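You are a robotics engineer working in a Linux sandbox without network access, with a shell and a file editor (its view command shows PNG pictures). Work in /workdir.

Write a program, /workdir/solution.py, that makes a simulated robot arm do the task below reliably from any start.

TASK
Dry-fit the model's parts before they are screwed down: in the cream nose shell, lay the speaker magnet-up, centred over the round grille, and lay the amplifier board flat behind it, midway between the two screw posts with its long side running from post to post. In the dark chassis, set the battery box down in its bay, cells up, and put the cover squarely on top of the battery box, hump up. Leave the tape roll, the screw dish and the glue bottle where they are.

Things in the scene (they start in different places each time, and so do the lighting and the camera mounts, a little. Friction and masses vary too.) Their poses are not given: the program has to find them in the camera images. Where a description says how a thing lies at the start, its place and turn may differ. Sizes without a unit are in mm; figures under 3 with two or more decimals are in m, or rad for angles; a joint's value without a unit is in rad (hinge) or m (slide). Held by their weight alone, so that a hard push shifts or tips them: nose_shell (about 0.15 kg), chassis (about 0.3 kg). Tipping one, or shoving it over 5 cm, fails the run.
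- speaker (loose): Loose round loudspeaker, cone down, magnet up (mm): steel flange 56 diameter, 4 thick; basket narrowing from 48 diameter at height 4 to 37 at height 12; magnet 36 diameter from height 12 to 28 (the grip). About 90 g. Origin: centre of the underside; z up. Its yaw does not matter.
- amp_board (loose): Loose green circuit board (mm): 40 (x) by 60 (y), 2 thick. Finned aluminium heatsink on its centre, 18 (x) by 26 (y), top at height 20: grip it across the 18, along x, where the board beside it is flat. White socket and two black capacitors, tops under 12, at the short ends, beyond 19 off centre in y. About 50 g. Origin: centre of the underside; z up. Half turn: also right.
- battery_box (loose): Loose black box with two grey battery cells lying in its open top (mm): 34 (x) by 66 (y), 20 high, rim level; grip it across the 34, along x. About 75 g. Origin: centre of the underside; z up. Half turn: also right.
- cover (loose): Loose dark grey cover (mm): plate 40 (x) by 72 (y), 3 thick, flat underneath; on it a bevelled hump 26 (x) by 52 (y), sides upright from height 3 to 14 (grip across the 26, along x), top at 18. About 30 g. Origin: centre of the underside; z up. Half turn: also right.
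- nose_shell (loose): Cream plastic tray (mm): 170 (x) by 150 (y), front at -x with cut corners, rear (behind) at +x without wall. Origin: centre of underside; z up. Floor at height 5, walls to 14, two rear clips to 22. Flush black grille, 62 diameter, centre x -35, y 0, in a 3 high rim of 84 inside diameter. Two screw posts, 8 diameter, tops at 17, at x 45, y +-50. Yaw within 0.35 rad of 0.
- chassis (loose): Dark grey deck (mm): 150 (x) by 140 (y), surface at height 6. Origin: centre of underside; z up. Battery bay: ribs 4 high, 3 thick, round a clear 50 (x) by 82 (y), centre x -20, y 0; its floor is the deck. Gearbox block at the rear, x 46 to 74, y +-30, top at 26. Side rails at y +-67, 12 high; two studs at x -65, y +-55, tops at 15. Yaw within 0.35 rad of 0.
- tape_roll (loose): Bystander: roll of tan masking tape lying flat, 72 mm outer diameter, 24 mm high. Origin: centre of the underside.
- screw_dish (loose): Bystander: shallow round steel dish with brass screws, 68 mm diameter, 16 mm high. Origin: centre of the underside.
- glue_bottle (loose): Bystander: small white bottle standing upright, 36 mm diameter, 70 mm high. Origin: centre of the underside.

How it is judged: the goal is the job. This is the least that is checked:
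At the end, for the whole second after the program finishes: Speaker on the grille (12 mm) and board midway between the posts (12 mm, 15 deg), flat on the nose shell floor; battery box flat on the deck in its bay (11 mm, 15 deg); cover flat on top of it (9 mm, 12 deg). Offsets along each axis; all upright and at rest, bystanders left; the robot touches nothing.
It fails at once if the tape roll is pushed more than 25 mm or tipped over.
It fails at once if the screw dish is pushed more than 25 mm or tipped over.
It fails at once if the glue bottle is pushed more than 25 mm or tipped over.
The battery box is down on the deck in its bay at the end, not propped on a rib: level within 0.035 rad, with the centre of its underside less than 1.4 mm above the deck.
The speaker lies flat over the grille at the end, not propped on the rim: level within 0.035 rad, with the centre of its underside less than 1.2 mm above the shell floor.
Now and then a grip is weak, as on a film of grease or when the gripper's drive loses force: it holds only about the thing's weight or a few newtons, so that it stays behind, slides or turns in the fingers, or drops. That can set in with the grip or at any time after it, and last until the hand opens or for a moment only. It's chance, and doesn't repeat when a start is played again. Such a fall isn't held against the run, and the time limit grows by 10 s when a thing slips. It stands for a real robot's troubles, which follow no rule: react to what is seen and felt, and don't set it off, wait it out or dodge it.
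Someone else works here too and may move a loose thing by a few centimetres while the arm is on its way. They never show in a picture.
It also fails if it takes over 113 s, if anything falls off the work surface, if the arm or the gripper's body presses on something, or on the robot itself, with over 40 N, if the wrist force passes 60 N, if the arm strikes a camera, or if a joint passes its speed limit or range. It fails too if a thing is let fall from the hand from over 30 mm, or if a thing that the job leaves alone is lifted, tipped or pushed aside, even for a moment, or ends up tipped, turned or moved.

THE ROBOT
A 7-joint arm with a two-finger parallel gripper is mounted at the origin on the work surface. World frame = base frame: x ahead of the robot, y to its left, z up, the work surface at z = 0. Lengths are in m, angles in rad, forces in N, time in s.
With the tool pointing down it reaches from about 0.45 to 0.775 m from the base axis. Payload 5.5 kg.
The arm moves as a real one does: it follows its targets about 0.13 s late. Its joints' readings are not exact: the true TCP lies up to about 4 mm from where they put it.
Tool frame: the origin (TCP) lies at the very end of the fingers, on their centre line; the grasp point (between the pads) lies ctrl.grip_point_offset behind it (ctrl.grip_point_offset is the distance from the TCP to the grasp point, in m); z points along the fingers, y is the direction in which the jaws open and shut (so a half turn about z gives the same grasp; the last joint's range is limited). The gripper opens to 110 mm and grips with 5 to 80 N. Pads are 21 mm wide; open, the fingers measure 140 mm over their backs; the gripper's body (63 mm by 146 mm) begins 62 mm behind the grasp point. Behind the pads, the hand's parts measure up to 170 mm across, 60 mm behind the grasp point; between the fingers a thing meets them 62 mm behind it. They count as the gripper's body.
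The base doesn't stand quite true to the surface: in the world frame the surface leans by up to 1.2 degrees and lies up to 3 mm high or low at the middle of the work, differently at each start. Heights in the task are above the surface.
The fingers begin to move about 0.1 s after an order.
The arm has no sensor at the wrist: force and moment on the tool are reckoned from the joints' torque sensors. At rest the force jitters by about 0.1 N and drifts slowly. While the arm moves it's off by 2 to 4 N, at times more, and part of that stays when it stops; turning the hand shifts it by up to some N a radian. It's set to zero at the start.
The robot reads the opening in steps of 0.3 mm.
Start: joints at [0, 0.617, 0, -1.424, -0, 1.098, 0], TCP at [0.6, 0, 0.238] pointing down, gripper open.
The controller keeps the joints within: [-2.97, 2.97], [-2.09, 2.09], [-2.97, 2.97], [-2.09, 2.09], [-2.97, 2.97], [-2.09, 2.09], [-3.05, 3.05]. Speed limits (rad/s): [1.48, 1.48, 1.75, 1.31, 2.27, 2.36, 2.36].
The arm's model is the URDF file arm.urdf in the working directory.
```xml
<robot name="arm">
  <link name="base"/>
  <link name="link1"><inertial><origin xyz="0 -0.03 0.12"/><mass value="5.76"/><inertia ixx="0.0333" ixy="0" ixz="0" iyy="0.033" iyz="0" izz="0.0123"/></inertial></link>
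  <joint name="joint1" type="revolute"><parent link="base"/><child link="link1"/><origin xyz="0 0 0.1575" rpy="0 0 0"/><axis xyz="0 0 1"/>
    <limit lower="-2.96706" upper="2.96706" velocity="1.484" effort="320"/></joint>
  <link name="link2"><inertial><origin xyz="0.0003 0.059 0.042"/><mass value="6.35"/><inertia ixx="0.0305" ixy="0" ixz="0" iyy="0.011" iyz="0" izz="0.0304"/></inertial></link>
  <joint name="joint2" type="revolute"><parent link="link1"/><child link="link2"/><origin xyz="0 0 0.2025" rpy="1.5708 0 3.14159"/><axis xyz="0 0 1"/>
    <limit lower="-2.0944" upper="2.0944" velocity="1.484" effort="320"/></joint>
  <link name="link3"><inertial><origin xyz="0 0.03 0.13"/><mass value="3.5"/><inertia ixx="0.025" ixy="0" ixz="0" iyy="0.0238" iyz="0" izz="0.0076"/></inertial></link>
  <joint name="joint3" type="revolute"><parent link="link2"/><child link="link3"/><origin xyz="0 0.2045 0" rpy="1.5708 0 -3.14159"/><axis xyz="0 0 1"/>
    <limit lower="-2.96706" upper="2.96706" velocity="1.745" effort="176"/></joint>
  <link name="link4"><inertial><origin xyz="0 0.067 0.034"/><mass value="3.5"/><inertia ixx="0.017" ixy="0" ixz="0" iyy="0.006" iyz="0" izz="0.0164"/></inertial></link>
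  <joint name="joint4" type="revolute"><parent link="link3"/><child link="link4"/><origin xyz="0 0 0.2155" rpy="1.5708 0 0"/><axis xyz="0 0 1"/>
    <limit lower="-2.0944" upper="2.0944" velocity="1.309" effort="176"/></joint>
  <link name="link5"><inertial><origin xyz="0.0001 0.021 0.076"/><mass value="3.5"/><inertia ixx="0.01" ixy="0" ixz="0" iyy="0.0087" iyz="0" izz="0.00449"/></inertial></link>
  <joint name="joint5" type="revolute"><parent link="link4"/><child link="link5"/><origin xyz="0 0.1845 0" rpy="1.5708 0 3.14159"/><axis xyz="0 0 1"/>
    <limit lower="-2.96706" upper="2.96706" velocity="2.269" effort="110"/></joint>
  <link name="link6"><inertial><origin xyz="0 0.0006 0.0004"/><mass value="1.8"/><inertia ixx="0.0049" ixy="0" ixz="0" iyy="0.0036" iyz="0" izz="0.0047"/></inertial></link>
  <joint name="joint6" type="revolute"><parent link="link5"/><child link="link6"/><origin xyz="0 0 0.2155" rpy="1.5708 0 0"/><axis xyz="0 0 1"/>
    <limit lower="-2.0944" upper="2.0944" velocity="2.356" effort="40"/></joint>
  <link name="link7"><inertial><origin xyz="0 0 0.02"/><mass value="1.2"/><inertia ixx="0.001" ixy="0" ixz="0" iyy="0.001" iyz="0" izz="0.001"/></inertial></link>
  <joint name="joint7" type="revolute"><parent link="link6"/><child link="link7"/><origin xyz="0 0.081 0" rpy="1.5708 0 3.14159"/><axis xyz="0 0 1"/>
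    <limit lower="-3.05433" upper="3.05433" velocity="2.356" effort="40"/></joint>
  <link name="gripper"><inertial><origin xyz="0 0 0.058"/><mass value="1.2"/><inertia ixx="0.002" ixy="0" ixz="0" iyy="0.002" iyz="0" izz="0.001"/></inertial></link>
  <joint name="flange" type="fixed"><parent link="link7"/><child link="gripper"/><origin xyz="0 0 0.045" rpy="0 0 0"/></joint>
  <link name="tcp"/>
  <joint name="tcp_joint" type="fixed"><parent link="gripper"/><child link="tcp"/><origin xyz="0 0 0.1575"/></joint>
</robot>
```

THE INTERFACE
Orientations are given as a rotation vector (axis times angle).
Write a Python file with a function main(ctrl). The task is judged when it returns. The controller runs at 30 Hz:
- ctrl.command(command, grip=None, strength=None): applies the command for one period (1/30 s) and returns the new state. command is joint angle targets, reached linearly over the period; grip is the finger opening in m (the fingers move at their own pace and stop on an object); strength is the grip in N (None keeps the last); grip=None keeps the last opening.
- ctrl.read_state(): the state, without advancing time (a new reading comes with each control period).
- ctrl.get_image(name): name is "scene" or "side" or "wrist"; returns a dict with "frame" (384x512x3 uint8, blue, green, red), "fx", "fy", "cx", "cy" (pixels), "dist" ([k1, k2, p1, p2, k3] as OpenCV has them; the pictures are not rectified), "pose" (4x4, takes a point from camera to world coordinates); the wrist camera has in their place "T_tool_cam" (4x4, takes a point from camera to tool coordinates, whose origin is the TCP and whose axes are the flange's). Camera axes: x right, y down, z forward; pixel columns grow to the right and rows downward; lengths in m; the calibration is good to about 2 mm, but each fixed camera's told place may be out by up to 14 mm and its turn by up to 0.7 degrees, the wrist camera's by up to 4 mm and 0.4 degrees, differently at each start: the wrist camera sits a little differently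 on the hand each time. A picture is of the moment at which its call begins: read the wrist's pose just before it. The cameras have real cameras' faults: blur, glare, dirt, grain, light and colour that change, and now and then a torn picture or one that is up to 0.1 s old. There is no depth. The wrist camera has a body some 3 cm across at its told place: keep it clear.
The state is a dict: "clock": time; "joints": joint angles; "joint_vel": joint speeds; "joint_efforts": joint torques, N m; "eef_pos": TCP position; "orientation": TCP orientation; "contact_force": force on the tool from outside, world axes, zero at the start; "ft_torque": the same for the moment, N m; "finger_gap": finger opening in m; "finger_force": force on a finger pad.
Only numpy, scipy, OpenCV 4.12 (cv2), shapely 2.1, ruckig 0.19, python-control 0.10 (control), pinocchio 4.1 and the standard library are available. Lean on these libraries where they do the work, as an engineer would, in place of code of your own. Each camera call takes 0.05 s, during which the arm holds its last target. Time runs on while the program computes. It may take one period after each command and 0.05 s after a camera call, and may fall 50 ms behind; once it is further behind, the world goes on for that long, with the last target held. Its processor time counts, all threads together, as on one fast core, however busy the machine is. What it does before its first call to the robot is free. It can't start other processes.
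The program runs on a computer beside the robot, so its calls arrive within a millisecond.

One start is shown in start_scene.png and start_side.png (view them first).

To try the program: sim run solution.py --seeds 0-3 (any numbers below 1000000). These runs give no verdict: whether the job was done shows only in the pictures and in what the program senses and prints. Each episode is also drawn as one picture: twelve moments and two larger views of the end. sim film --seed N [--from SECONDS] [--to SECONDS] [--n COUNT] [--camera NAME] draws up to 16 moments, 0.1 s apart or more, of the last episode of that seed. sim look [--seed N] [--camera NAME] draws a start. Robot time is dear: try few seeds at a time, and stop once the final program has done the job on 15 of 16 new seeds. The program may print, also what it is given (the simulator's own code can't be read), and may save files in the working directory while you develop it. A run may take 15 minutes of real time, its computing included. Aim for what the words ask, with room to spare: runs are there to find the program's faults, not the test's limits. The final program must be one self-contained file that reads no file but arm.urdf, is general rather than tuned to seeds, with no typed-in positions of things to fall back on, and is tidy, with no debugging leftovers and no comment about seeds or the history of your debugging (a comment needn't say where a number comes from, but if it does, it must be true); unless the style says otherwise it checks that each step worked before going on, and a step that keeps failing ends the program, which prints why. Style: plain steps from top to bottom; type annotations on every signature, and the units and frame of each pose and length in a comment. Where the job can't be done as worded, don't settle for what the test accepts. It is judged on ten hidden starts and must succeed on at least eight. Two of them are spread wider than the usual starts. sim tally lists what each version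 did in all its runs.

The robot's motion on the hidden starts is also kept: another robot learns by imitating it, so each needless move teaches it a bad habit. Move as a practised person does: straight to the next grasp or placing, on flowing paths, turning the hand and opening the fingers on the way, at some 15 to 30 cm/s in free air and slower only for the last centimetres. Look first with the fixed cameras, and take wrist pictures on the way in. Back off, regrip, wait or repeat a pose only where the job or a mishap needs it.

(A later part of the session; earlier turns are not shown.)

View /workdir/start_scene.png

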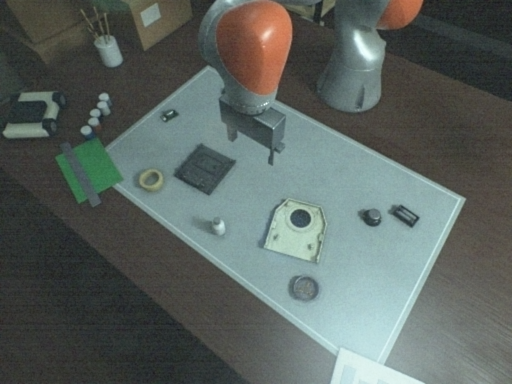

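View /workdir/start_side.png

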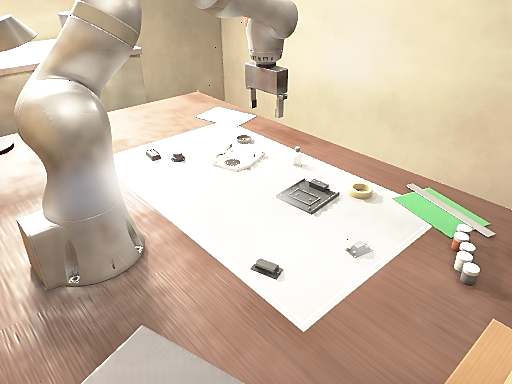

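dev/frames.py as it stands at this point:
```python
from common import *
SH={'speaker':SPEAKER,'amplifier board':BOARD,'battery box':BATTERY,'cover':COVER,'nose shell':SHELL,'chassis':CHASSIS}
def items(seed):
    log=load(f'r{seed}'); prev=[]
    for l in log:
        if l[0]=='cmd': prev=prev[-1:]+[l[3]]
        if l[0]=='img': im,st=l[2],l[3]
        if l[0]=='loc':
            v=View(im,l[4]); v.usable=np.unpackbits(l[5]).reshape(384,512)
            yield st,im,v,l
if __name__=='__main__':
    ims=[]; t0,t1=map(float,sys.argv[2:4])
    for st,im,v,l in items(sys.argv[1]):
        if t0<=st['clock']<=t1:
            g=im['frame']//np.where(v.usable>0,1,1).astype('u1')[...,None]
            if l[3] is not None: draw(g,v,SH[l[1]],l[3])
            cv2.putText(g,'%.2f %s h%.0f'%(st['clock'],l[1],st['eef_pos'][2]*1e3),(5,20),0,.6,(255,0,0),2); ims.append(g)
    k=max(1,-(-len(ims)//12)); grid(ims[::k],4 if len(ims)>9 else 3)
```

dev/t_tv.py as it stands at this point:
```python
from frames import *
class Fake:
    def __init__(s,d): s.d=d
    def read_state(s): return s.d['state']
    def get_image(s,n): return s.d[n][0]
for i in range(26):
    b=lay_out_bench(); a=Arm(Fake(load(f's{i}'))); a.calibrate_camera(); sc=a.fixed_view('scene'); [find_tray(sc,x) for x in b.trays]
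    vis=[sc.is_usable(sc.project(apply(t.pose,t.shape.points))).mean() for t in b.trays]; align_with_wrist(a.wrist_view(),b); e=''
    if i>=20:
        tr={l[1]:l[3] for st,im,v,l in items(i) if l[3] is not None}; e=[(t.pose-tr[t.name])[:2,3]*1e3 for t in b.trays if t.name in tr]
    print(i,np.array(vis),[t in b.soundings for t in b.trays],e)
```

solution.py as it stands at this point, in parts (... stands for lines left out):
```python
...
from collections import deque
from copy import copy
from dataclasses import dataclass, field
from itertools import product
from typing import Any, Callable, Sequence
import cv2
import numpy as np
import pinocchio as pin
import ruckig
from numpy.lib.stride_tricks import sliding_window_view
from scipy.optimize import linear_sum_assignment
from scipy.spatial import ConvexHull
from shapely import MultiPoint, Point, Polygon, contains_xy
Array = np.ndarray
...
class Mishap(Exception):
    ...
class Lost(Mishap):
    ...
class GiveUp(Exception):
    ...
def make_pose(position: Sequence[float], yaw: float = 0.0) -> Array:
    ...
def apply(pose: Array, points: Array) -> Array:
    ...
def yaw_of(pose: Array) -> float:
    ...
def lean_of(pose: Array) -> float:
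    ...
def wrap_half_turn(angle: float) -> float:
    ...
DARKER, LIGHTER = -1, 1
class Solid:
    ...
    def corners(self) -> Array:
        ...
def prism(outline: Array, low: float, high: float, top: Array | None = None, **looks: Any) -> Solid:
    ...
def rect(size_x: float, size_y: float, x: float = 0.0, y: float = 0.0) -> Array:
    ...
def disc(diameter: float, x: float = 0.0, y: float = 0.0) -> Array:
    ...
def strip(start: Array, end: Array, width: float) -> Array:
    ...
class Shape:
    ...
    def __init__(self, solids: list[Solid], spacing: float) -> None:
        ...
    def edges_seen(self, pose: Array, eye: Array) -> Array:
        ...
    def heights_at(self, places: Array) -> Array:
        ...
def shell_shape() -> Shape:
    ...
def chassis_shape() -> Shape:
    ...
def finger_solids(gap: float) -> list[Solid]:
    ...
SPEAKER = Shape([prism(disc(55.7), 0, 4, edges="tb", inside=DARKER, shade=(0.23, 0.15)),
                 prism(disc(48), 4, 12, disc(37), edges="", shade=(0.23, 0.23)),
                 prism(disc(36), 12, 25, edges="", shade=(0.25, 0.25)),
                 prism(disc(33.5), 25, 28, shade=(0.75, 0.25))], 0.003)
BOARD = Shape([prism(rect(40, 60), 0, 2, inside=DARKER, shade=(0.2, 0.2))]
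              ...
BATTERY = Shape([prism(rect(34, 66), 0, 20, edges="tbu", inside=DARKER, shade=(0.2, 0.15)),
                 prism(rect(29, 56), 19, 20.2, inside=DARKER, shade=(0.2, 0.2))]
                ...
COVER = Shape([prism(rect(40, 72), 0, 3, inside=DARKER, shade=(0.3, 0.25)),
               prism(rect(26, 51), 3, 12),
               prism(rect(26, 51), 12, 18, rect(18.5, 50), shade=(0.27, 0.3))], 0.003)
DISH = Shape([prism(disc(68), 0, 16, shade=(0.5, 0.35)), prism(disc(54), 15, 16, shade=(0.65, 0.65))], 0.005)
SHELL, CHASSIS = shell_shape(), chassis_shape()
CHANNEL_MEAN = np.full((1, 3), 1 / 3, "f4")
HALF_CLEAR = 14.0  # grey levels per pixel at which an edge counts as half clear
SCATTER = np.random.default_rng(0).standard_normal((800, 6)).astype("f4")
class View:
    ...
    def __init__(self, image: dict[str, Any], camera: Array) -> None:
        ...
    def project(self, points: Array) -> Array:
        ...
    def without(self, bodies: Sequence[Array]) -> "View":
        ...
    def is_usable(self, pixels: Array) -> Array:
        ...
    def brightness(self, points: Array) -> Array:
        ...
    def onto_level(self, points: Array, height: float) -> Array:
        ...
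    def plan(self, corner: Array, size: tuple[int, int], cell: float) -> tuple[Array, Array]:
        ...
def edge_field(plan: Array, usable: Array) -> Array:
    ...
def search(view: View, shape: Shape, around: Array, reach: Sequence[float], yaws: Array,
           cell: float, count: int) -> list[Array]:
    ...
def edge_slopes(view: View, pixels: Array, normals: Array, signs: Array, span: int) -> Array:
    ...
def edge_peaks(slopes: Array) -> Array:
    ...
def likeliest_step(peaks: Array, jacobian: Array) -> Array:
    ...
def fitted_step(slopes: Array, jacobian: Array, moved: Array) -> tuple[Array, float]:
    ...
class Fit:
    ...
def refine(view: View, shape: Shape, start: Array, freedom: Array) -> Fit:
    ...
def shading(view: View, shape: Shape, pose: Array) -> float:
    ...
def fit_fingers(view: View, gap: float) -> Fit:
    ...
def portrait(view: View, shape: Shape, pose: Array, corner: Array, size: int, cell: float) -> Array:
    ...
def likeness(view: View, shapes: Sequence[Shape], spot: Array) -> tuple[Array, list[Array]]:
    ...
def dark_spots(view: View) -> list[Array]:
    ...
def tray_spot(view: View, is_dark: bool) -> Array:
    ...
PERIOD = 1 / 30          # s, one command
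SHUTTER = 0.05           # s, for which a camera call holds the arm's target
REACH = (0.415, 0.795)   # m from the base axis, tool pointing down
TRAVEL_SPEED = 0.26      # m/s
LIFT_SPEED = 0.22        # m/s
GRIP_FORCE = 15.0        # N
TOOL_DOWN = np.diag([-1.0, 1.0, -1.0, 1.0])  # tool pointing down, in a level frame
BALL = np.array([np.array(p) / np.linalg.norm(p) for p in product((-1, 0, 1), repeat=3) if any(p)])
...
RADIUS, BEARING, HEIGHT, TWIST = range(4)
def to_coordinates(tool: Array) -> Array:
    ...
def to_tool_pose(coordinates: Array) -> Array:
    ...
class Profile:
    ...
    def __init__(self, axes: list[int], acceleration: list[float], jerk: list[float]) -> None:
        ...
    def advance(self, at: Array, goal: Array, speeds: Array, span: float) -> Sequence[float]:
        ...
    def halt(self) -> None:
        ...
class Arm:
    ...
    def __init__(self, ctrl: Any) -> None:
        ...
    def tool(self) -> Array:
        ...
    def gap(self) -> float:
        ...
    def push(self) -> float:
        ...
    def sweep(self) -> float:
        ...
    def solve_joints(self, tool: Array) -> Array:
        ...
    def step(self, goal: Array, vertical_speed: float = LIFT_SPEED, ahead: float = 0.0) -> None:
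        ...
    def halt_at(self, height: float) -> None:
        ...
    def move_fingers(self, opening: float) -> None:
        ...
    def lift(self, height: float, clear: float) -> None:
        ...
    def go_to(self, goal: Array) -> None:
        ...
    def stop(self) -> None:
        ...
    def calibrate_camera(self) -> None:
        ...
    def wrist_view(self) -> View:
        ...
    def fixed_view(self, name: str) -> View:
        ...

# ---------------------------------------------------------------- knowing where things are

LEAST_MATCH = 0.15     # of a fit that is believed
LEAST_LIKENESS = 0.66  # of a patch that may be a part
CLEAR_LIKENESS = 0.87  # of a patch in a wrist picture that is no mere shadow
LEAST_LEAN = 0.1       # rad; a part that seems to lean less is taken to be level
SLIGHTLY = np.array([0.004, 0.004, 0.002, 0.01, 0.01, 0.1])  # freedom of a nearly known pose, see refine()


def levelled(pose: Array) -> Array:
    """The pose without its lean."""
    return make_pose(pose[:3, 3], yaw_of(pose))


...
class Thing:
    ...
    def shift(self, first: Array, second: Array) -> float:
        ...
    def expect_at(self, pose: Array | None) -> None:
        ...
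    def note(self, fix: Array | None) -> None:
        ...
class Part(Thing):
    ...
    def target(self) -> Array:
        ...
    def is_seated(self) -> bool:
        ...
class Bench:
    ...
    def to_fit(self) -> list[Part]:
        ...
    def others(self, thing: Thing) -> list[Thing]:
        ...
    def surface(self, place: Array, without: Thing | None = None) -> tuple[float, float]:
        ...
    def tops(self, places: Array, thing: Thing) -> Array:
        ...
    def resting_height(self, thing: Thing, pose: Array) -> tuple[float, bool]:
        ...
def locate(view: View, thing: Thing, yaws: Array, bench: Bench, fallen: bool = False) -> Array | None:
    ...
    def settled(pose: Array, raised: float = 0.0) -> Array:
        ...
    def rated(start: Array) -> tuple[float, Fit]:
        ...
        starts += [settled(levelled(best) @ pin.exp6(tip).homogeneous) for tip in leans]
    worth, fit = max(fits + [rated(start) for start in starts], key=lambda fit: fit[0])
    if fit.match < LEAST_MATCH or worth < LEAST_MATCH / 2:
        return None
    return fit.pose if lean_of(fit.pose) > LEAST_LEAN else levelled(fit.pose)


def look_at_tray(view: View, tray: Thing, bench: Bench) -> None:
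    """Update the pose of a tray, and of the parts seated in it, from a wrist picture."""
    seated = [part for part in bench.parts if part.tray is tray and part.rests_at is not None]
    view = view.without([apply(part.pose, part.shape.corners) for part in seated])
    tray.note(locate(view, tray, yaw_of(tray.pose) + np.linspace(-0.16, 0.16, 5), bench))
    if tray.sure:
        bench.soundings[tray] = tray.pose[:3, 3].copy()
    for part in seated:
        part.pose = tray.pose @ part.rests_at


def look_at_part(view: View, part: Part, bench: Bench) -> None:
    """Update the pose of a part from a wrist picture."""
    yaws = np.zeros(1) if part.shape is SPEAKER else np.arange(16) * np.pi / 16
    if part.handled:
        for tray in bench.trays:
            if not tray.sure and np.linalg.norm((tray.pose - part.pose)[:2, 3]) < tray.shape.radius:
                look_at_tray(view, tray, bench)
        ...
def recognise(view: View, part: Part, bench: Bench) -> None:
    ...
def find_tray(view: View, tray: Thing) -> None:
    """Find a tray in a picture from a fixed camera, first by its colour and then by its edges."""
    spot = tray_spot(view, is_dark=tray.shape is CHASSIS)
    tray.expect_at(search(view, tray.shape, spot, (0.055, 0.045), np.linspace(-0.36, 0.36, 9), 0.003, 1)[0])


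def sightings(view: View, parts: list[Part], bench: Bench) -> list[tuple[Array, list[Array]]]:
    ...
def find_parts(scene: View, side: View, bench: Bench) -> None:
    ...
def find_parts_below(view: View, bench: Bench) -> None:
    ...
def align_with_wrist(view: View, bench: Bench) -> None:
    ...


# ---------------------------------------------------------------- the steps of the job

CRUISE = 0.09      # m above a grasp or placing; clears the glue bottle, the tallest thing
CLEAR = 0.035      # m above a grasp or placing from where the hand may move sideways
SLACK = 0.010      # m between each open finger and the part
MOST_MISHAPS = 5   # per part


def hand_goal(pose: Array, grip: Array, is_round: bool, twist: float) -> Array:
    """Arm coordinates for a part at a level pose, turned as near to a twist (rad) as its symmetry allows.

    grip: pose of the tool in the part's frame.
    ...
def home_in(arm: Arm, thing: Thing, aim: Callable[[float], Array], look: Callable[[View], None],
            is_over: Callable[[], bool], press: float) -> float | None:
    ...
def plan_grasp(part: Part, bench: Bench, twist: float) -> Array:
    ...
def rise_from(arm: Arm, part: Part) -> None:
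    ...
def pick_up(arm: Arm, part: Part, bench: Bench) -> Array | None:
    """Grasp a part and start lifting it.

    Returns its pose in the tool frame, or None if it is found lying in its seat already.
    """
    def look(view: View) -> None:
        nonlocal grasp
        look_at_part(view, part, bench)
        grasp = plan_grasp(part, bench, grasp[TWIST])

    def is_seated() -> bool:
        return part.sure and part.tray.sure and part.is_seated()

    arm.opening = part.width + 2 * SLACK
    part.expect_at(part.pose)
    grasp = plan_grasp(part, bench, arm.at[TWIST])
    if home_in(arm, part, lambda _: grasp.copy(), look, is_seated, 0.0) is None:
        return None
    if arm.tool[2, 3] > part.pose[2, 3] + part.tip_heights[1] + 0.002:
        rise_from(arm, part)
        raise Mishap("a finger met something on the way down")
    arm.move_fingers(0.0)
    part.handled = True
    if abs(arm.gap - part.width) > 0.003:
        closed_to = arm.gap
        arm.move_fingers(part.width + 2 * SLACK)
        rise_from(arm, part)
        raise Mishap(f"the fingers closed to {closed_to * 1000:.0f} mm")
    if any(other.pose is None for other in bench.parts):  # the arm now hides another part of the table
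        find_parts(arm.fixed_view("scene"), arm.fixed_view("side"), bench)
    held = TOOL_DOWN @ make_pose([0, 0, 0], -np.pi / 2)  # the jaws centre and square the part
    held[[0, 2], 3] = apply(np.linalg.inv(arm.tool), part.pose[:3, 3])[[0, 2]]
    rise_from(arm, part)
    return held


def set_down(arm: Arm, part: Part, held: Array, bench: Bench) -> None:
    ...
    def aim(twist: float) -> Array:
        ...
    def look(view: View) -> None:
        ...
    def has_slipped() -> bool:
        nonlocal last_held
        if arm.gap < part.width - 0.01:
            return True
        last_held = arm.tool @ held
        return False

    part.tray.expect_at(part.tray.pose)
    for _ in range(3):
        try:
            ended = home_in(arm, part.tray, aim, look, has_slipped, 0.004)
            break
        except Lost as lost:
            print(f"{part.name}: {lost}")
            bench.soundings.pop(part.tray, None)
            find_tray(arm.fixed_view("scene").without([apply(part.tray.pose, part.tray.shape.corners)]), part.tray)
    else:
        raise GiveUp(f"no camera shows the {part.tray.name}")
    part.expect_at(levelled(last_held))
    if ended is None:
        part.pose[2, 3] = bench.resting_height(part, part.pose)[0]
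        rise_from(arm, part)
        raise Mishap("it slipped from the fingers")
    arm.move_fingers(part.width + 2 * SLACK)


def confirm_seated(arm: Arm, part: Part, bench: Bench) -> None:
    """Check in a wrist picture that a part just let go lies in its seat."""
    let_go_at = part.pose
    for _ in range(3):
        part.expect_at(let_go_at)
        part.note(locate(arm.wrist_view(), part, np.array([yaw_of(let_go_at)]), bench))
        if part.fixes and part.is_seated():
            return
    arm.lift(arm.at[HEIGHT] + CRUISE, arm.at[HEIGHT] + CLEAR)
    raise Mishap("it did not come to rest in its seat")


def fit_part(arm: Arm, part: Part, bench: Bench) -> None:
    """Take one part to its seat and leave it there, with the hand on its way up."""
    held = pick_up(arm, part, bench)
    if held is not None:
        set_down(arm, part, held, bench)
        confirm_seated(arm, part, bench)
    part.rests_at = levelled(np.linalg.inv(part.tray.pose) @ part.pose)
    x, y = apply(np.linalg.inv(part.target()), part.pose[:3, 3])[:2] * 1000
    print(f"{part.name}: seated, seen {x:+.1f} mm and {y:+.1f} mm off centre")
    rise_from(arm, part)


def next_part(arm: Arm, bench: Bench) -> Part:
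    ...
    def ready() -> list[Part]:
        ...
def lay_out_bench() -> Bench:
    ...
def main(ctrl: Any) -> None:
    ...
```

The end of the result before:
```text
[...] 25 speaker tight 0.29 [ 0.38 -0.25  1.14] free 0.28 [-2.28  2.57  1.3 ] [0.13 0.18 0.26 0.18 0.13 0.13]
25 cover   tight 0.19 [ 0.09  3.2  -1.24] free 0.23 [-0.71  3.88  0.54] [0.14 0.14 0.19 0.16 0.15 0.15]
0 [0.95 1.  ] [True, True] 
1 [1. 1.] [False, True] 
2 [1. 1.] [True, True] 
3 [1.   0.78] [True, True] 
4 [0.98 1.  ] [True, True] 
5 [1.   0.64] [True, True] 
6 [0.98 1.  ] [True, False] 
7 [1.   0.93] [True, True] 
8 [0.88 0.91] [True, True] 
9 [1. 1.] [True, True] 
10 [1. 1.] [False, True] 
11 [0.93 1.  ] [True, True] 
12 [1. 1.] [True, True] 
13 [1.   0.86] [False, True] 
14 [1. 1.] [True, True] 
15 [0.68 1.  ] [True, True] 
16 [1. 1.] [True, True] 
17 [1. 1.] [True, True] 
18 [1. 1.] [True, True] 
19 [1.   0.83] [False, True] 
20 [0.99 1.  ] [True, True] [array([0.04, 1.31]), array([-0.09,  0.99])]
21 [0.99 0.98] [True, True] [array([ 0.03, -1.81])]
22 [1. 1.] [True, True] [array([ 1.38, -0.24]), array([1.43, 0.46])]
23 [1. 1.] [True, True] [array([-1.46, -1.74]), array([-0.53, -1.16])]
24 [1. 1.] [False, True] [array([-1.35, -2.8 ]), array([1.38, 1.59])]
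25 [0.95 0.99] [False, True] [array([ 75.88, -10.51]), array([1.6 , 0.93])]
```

```bash
cd /workdir && export OMP_NUM_THREADS=1 OPENBLAS_NUM_THREADS=1; cat > dev/t_tw.py <<'E'
from frames import *
class Fake:
    def __init__(s,d): s.d=d
    def read_state(s): return s.d['state']
    def get_image(s,n): return s.d[n][0]
ims=[]
for i in map(int,sys.argv[1:]):
    b=lay_out_bench(); a=Arm(Fake(load(f's{i}'))); a.calibrate_camera(); sc=a.fixed_view('scene'); [find_tray(sc,x) for x in b.trays]
    print(i,tray_spot(sc,True),b.trays[0].pose[:2,3],tray_spot(sc,False),b.trays[1].pose[:2,3])
    g=cv2.resize(a.ctrl.get_image('scene')['frame']//np.where(sc.usable>0,1,2).astype('u1')[...,None],None,fx=3,fy=3)
    for t in b.trays: draw(g,sc,t.shape,t.pose,k=3)
    ims.append(g[250:800,450:1100])
grid(ims,3)
E
python3 dev/t_tw.py 25 15 5 1 10 13
```

View /workdir/pics/r.png

```text
25 [ 0.48 -0.14  0.  ] [ 0.53 -0.16] [0.48 0.06 0.  ] [0.46 0.06]
15 [ 0.5  -0.17  0.  ] [ 0.5  -0.16] [0.53 0.11 0.  ] [0.5  0.11]
5 [0.55 0.17 0.  ] [0.55 0.17] [ 0.49 -0.08  0.  ] [ 0.47 -0.07]
1 [0.68 0.17 0.  ] [0.68 0.17] [ 0.6  -0.11  0.  ] [ 0.57 -0.12]
10 [ 0.66 -0.22  0.  ] [ 0.65 -0.22] [0.71 0.11 0.  ] [0.68 0.11]
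13 [0.64 0.22 0.  ] [0.64 0.22] [ 0.56 -0.05  0.  ] [ 0.53 -0.06]
```

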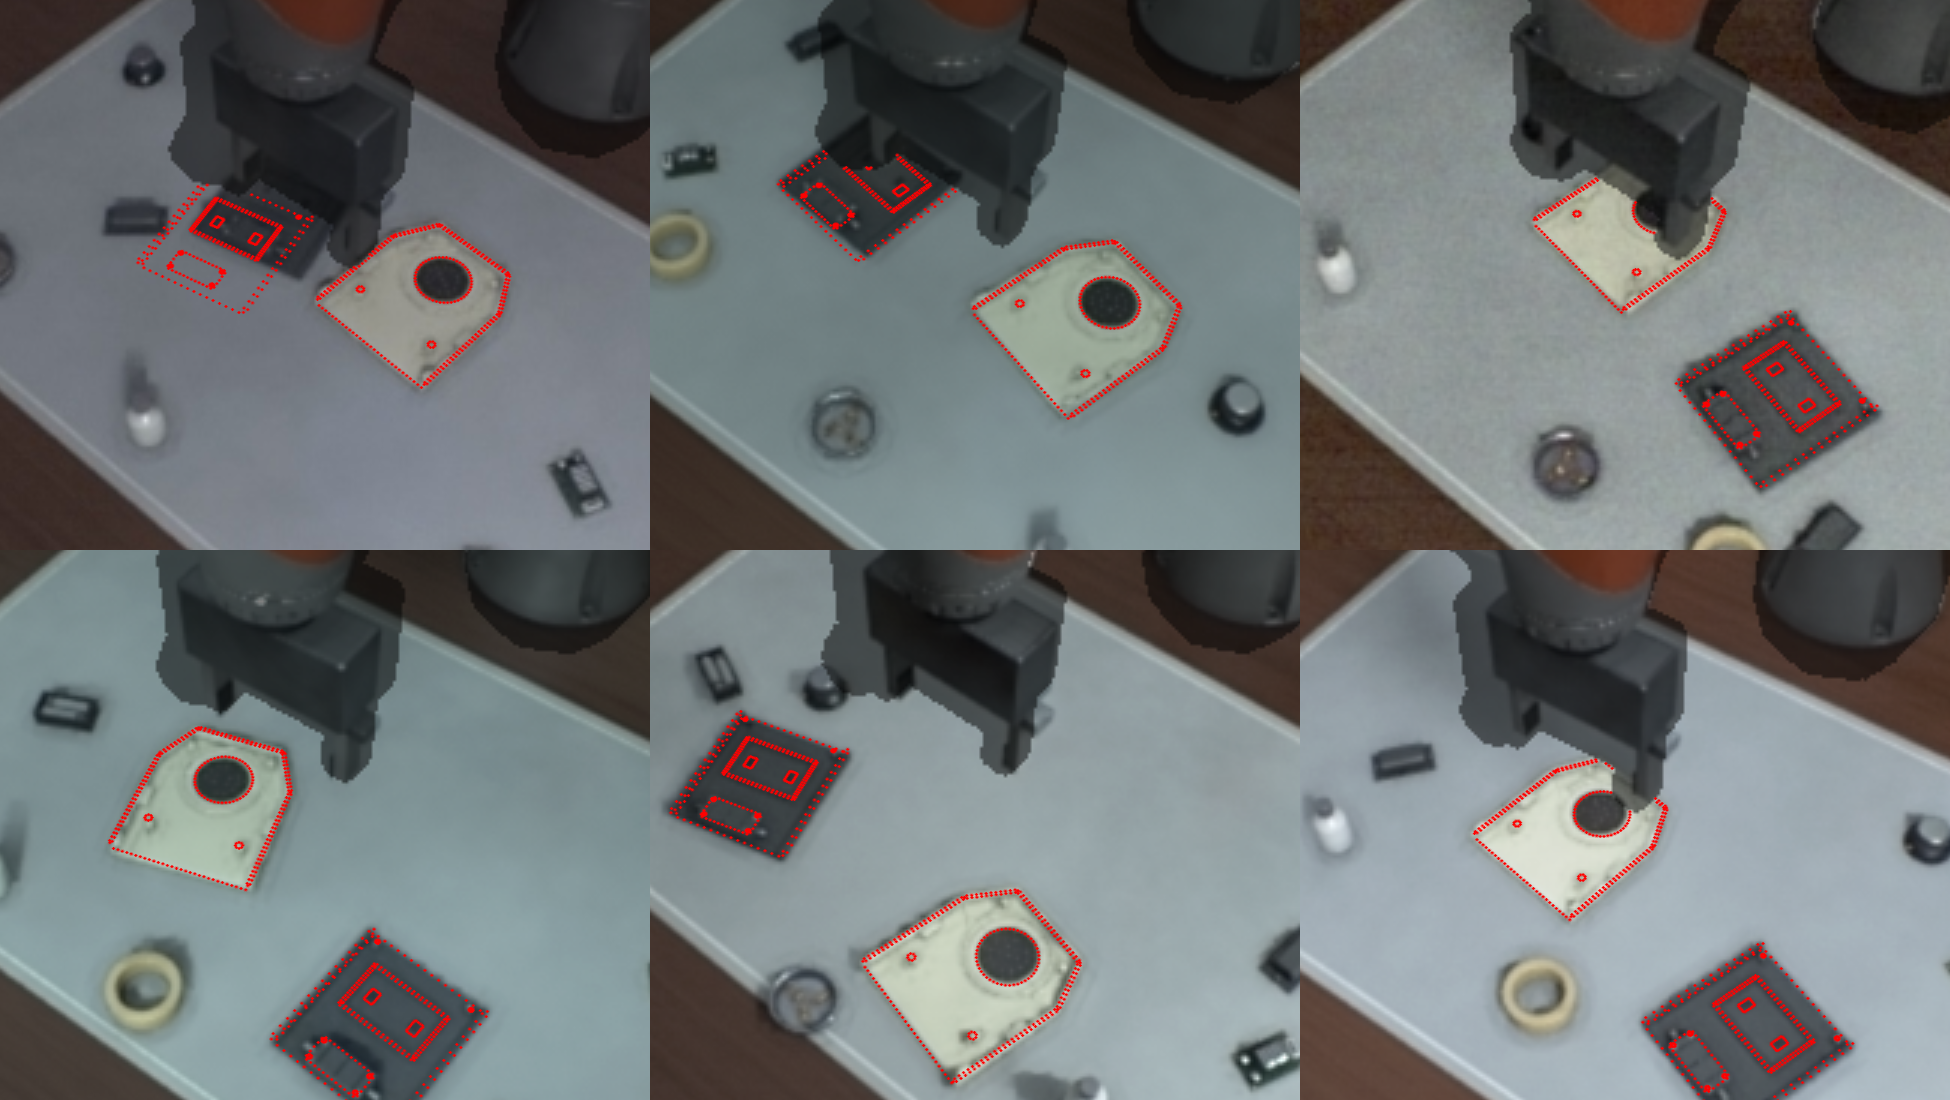

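```bash
cd /workdir && export OMP_NUM_THREADS=1 OPENBLAS_NUM_THREADS=1; python3 - <<'E'
exec(open('dev/ed.py').read())
rep('''    spot = tray_spot(view, is_dark=tray.shape is CHASSIS)
    tray.expect_at(search(view, tray.shape, spot, (0.055, 0.045), np.linspace(-0.36, 0.36, 9), 0.003, 1)[0])
''','''    is_dark = tray.shape is CHASSIS
    reach = (0.022, 0.022) if is_dark else (0.055, 0.035)  # m; the shell's grille shifts its cream patch
    tray.expect_at(search(view, tray.shape, tray_spot(view, is_dark), reach, TRAY_YAWS, 0.003, 1)[0])
''')
rep('''    tray.note(locate(view, tray, yaw_of(tray.pose) + np.linspace(-0.16, 0.16, 5), bench))
''','''    yaws = yaw_of(tray.pose) + np.linspace(-0.16, 0.16, 5) if tray.misses < 3 else TRAY_YAWS
    tray.note(locate(view, tray, yaws, bench))
''')
rep('''SLIGHTLY = np.array([0.004, 0.004, 0.002, 0.01, 0.01, 0.1])  # freedom of a nearly known pose, see refine()
''','''TRAY_YAWS = np.linspace(-0.36, 0.36, 9)                       # rad, the ways a tray may be turned
SLIGHTLY = np.array([0.004, 0.004, 0.002, 0.01, 0.01, 0.1])   # freedom of a roughly known pose, see refine()
HARDLY = np.array([0.001, 0.001, 0.0015, 0.005, 0.005, 0.01])  # freedom of a well known pose
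''')
rep('''bench: Bench) -> None:
    """Carry a part to its seat, lower it until it touches and let go. held: its pose in the tool frame."""''','''bench: Bench) -> float:
    """Carry a part to its seat, lower it until it touches and let go. held: its pose in the tool frame.

    Returns how much higher (m) than expected it touched.
    """''')
rep('''    arm.move_fingers(part.width + 2 * SLACK)


def confirm''','''    arm.move_fingers(part.width + 2 * SLACK)
    return ended


def confirm''')
between('def confirm_seated(','    part.rests_at = levelled(np','''def lies_as_left(arm: Arm, part: Part, bench: Bench) -> bool:
    """Whether a wrist picture shows a part where it was just let go, at least about as well as elsewhere."""
    for _ in range(3):
        view = arm.wrist_view()
        here = refine(view, part.shape, part.pose, HARDLY).match
        fix = locate(view, part, np.array([yaw_of(part.pose)]), bench)
        elsewhere = 0.0 if fix is None else refine(view, part.shape, fix, HARDLY).match
        if here > max(LEAST_MATCH, 0.85 * elsewhere):
            return True
    return False


def fit_part(arm: Arm, part: Part, bench: Bench) -> None:
    """Take one part to its seat and leave it there, with the hand on its way up."""
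    is_regrasp = part.handled  # it may lie askew, and so sit off centre in the fingers
    held = pick_up(arm, part, bench)
    if held is not None:
        touched_early = set_down(arm, part, held, bench) > 0.006
        if is_regrasp or touched_early or not lies_as_left(arm, part, bench):
            rise_from(arm, part)
            raise Mishap("it may not lie right, and is looked at from above")
''')
between('''    x, y = apply(np.linalg.inv(part.target())''','''    rise_from(arm, part)


def next''','''    print(f"{part.name}: seated")
''')
rep("MOST_MISHAPS = 5 ","MOST_MISHAPS = 7 ")
save()
E
python3 dev/t_tw.py 25 15 21 8 11 20; python3 dev/t_tv.py | tail -8; sed -n '/^def home_in/,$p' solution.py
```

```text
25 [ 0.48 -0.14  0.  ] [ 0.46 -0.14] [0.48 0.06 0.  ] [0.46 0.06]
15 [ 0.5  -0.17  0.  ] [ 0.5  -0.16] [0.53 0.11 0.  ] [0.5  0.11]
21 [ 0.59 -0.15  0.  ] [ 0.58 -0.16] [0.49 0.07 0.  ] [0.46 0.07]
8 [ 0.5  -0.16  0.  ] [ 0.49 -0.15] [0.48 0.04 0.  ] [0.5  0.04]
11 [ 0.56 -0.17  0.  ] [ 0.56 -0.17] [0.64 0.1  0.  ] [0.61 0.1 ]
20 [0.55 0.01 0.  ] [0.55 0.01] [ 0.64 -0.18  0.  ] [ 0.62 -0.17]
18 [1. 1.] [True, True] 
19 [1.   0.83] [False, True] 
20 [0.99 1.  ] [True, True] [array([0.04, 1.31]), array([-0.09,  0.99])]
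21 [0.99 0.98] [True, True] [array([ 0.03, -1.81])]
22 [1. 1.] [True, True] [array([ 1.38, -0.24]), array([1.43, 0.46])]
23 [1. 1.] [True, True] [array([-1.46, -1.74]), array([-0.53, -1.16])]
24 [1. 1.] [False, True] [array([-1.35, -2.8 ]), array([1.38, 1.59])]
25 [0.55 0.99] [True, True] [array([2.85, 1.92]), array([1.6 , 0.93])]
def home_in(arm: Arm, thing: Thing, aim: Callable[[float], Array], look: Callable[[View], None],
            is_over: Callable[[], bool], press: float) -> float | None:
    """Glide over a goal and down to it in one motion, correcting it with wrist pictures of a thing.

    aim gives the goal (arm coordinates) nearest to a twist (rad), look takes in a picture, and is_over
    says whether to break off. The descent ends on contact, or press (m) below the goal.
    Returns the height (m) above the goal at which it ended, or None if it was broken off.
    """
    twist, since_picture, deadline = arm.at[TWIST], 0, arm.state["clock"] + 12
    while thing.misses < 12 and arm.state["clock"] < deadline:
        goal = aim(twist)
        twist, floor = goal[TWIST], goal[HEIGHT]
        if thing.sure and not REACH[0] - 0.005 < goal[RADIUS] < REACH[1] + 0.005:
            raise GiveUp(f"the {thing.name} is out of reach")
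        goal[RADIUS] = np.clip(goal[RADIUS], *REACH)
        aside = float(np.linalg.norm((goal - arm.at) * [1, goal[RADIUS], 0, 0.04]))
        above, height = arm.at[HEIGHT] - floor, arm.tool[2, 3] - floor  # m, as ordered and as read
        if is_over():
            if above < height < 0.05:
                arm.halt_at(arm.tool[2, 3])
            return None
        if height < 0.025 and arm.push > (2.0 if height < 0.006 else 6.0):
            arm.halt_at(arm.tool[2, 3] + 0.001)
            return height
        if thing.sure and aside < 0.003 and abs(height + press) < 0.001:
            return height

        # The hand sinks along a funnel over the goal, and enters its neck once the pictures agree.
        # It climbs only to travel, to get clear for a correction, or to widen its view.
        funnel = np.interp(aside, [0.004, 0.01, 0.02, 0.04, 0.5], [-press, CLEAR, 0.07, CRUISE, 0.25])
        least = CRUISE if aside > 0.06 else CLEAR if aside > 0.01 else -press
        if not thing.sure:
            funnel = max(funnel, CLEAR if thing.fixes else 0.07)
            least = least if thing.misses < 4 else min(0.025 * thing.misses, 0.17)
        goal[HEIGHT] = floor + max(least, min(funnel, above))
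        if aside > 0.01 and above < 0.02:
            goal[arm.sideways.axes] = arm.at[arm.sideways.axes]
        sinking = np.interp(above, [0.0, 0.04, 0.08, 0.12], [0.012, 0.1, 0.13, LIFT_SPEED])
        if thing.handled and above < CLEAR:  # after a mishap the fingers may meet something
            sinking = min(sinking, 0.025)
        speed = LIFT_SPEED if goal[HEIGHT] > arm.at[HEIGHT] + 0.003 else sinking

        since_picture += 1
        picture = since_picture >= 4 and aside < 0.05 and arm.sweep < 0.16 and (above > 0.005 or not thing.sure)
        arm.step(goal, speed, SHUTTER / 2 if picture else 0.0)
        if picture:
            since_picture = 0
            look(arm.wrist_view())
    raise Lost(f"the wrist camera cannot make out the {thing.name}")


def plan_grasp(part: Part, bench: Bench, twist: float) -> Array:
    """Arm coordinates of a grasp near a twist (rad) at which the open fingers clear the things around."""
    is_round, (usual, highest) = part.shape is SPEAKER, part.tip_heights
    # Points (m, tool frame) under the open fingers, and a little beyond.
    across = part.width / 2 + np.linspace(0.002, SLACK + 0.018, 9)
    fingers = np.array(list(product(np.linspace(-0.013, 0.013, 7), np.r_[across, -across], [0.0])))
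    grip = make_pose([0, 0, usual + 0.02 * np.sin(lean_of(part.pose))], np.pi / 2) @ TOOL_DOWN
    centre = make_pose(apply(part.pose, np.array([0, 0, usual + 0.004])) - [0, 0, usual + 0.004], yaw_of(part.pose))
    options = []
    for turn in (0, 0.4, -0.4, 0.8, -0.8, 1.2, -1.2, 1.6) if is_round else (0,):
        goal = hand_goal(centre, grip, is_round, twist + turn)
        goal[HEIGHT] = max(goal[HEIGHT], bench.tops(apply(to_tool_pose(goal), fingers), part).max() + 0.002)
        options.append(goal)
    goal = min(options, key=lambda option: round(option[HEIGHT], 4))
    goal[HEIGHT] = min(goal[HEIGHT], part.pose[2, 3] + highest)
    return goal


def rise_from(arm: Arm, part: Part) -> None:
    """Go straight up until the hand is clear of a part, or of the place where it was picked up."""
    grasp_height = part.pose[2, 3] + part.tip_heights[0]
    arm.lift(grasp_height + CRUISE, grasp_height + CLEAR)


def pick_up(arm: Arm, part: Part, bench: Bench) -> Array | None:
    """Grasp a part and start lifting it.

    Returns its pose in the tool frame, or None if it is found lying in its seat already.
    """
    def look(view: View) -> None:
        nonlocal grasp
        look_at_part(view, part, bench)
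        grasp = plan_grasp(part, bench, grasp[TWIST])

    def is_seated() -> bool:
        return part.sure and part.tray.sure and part.is_seated()

    arm.opening = part.width + 2 * SLACK
    part.expect_at(part.pose)
    grasp = plan_grasp(part, bench, arm.at[TWIST])
    if home_in(arm, part, lambda _: grasp.copy(), look, is_seated, 0.0) is None:
        return None
    if arm.tool[2, 3] > part.pose[2, 3] + part.tip_heights[1] + 0.002:
        rise_from(arm, part)
        raise Mishap("a finger met something on the way down")
    arm.move_fingers(0.0)
    part.handled = True
    if abs(arm.gap - part.width) > 0.003:
        closed_to = arm.gap
        arm.move_fingers(part.width + 2 * SLACK)
        rise_from(arm, part)
        raise Mishap(f"the fingers closed to {closed_to * 1000:.0f} mm")
    if any(other.pose is None for other in bench.parts):  # the arm now hides another part of the table
        find_parts(arm.fixed_view("scene"), arm.fixed_view("side"), bench)
    held = TOOL_DOWN @ make_pose([0, 0, 0], -np.pi / 2)  # the jaws centre and square the part
    held[[0, 2], 3] = apply(np.linalg.inv(arm.tool), part.pose[:3, 3])[[0, 2]]
    rise_from(arm, part)
    return held


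def set_down(arm: Arm, part: Part, held: Array, bench: Bench) -> float:
    """Carry a part to its seat, lower it until it touches and let go. held: its pose in the tool frame.

    Returns how much higher (m) than expected it touched.
    """
    last_held = part.pose

    def aim(twist: float) -> Array:
        return hand_goal(part.target(), np.linalg.inv(held), part.shape is SPEAKER, twist)

    def look(view: View) -> None:
        look_at_tray(view.without([apply(arm.tool @ held, part.shape.corners)]), part.tray, bench)

    def has_slipped() -> bool:
        nonlocal last_held
        if arm.gap < part.width - 0.01:
            return True
        last_held = arm.tool @ held
        return False

    part.tray.expect_at(part.tray.pose)
    for _ in range(3):
        try:
            ended = home_in(arm, part.tray, aim, look, has_slipped, 0.004)
            break
        except Lost as lost:
            print(f"{part.name}: {lost}")
            bench.soundings.pop(part.tray, None)
            find_tray(arm.fixed_view("scene").without([apply(part.tray.pose, part.tray.shape.corners)]), part.tray)
    else:
        raise GiveUp(f"no camera shows the {part.tray.name}")
    part.expect_at(levelled(last_held))
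    if ended is None:
        part.pose[2, 3] = bench.resting_height(part, part.pose)[0]
        rise_from(arm, part)
        raise Mishap("it slipped from the fingers")
    arm.move_fingers(part.width + 2 * SLACK)
    return ended


def lies_as_left(arm: Arm, part: Part, bench: Bench) -> bool:
    """Whether a wrist picture shows a part where it was just let go, at least about as well as elsewhere."""
    for _ in range(3):
        view = arm.wrist_view()
        here = refine(view, part.shape, part.pose, HARDLY).match
        fix = locate(view, part, np.array([yaw_of(part.pose)]), bench)
        elsewhere = 0.0 if fix is None else refine(view, part.shape, fix, HARDLY).match
        if here > max(LEAST_MATCH, 0.85 * elsewhere):
            return True
    return False


def fit_part(arm: Arm, part: Part, bench: Bench) -> None:
    """Take one part to its seat and leave it there, with the hand on its way up."""
    is_regrasp = part.handled  # it may lie askew, and so sit off centre in the fingers
    held = pick_up(arm, part, bench)
    if held is not None:
        touched_early = set_down(arm, part, held, bench) > 0.006
        if is_regrasp or touched_early or not lies_as_left(arm, part, bench):
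            rise_from(arm, part)
            raise Mishap("it may not lie right, and is looked at from above")
    part.rests_at = levelled(np.linalg.inv(part.tray.pose) @ part.pose)
    print(f"{part.name}: seated")
    rise_from(arm, part)


def next_part(arm: Arm, bench: Bench) -> Part:
    """The nearest part that can be fitted now. If none has been found, the arm goes looking."""
    def ready() -> list[Part]:
        return [part for part in bench.to_fit()
                if part.pose is not None and (part.goes_on is None or part.goes_on.rests_at is not None)]

    if not ready():
        arm.stop()
        find_parts(arm.fixed_view("scene"), arm.fixed_view("side"), bench)
    for bearing in np.array([1, 0, -1]) * np.copysign(0.62, arm.at[BEARING]):
        if not ready():
            arm.go_to(np.array([0.64, bearing, 0.25, 0.0]))
            find_parts_below(arm.wrist_view(), bench)
        if not ready():
            find_parts(arm.fixed_view("scene"), arm.fixed_view("side"), bench)
    if not ready():
        raise GiveUp("no camera shows the " + " or ".join(part.name for part in bench.to_fit() if part.pose is None))
    return min(ready(), key=lambda part: (not part.handled, np.linalg.norm((part.pose - arm.tool)[:2, 3])))


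def lay_out_bench() -> Bench:
    """The job: which part goes where (seats in m, in the tray's frame) and how it is held (m)."""
    shell, chassis = Thing("nose shell", SHELL), Thing("chassis", CHASSIS)
    speaker = Part("speaker", SPEAKER, tray=shell, seat=make_pose([-0.035, 0, 0.005]),
                   width=0.036, tip_heights=(0.015, 0.023))
    board = Part("amplifier board", BOARD, tray=shell, seat=make_pose([0.045, 0, 0.005]),
                 width=0.018, tip_heights=(0.007, 0.016))
    battery = Part("battery box", BATTERY, tray=chassis, seat=make_pose([-0.02, 0, 0.006]),
                   width=0.034, tip_heights=(0.008, 0.016))
    cover = Part("cover", COVER, tray=chassis, seat=make_pose([-0.02, 0, 0.026]), goes_on=battery,
                 width=0.026, tip_heights=(0.007, 0.011), tolerance=0.0045)
    return Bench([chassis, shell], [speaker, board, battery, cover])


def main(ctrl: Any) -> None:
    """Look round, then fit the parts one by one."""
    bench, arm = lay_out_bench(), Arm(ctrl)
    arm.calibrate_camera()
    scene = arm.fixed_view("scene")
    for tray in bench.trays:
        find_tray(scene, tray)
    find_parts(scene, arm.fixed_view("side"), bench)
    align_with_wrist(arm.wrist_view(), bench)
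    try:
        while bench.to_fit():
            part = next_part(arm, bench)
            try:
                fit_part(arm, part, bench)
            except Mishap as mishap:
                print(f"{part.name}: {mishap}")
                part.mishaps += 1
                if part.mishaps > MOST_MISHAPS:
                    raise GiveUp(f"the {part.name} keeps going wrong") from mishap
                if isinstance(mishap, Lost):
                    if not part.recognised:
                        bench.decoys.append(part.pose[:3, 3] * [1, 1, 0])
                    part.pose, part.recognised = None, False
        print("All four parts are fitted.")
    except GiveUp as reason:
        print(f"Stopped: {reason}.")
    arm.stop()
```

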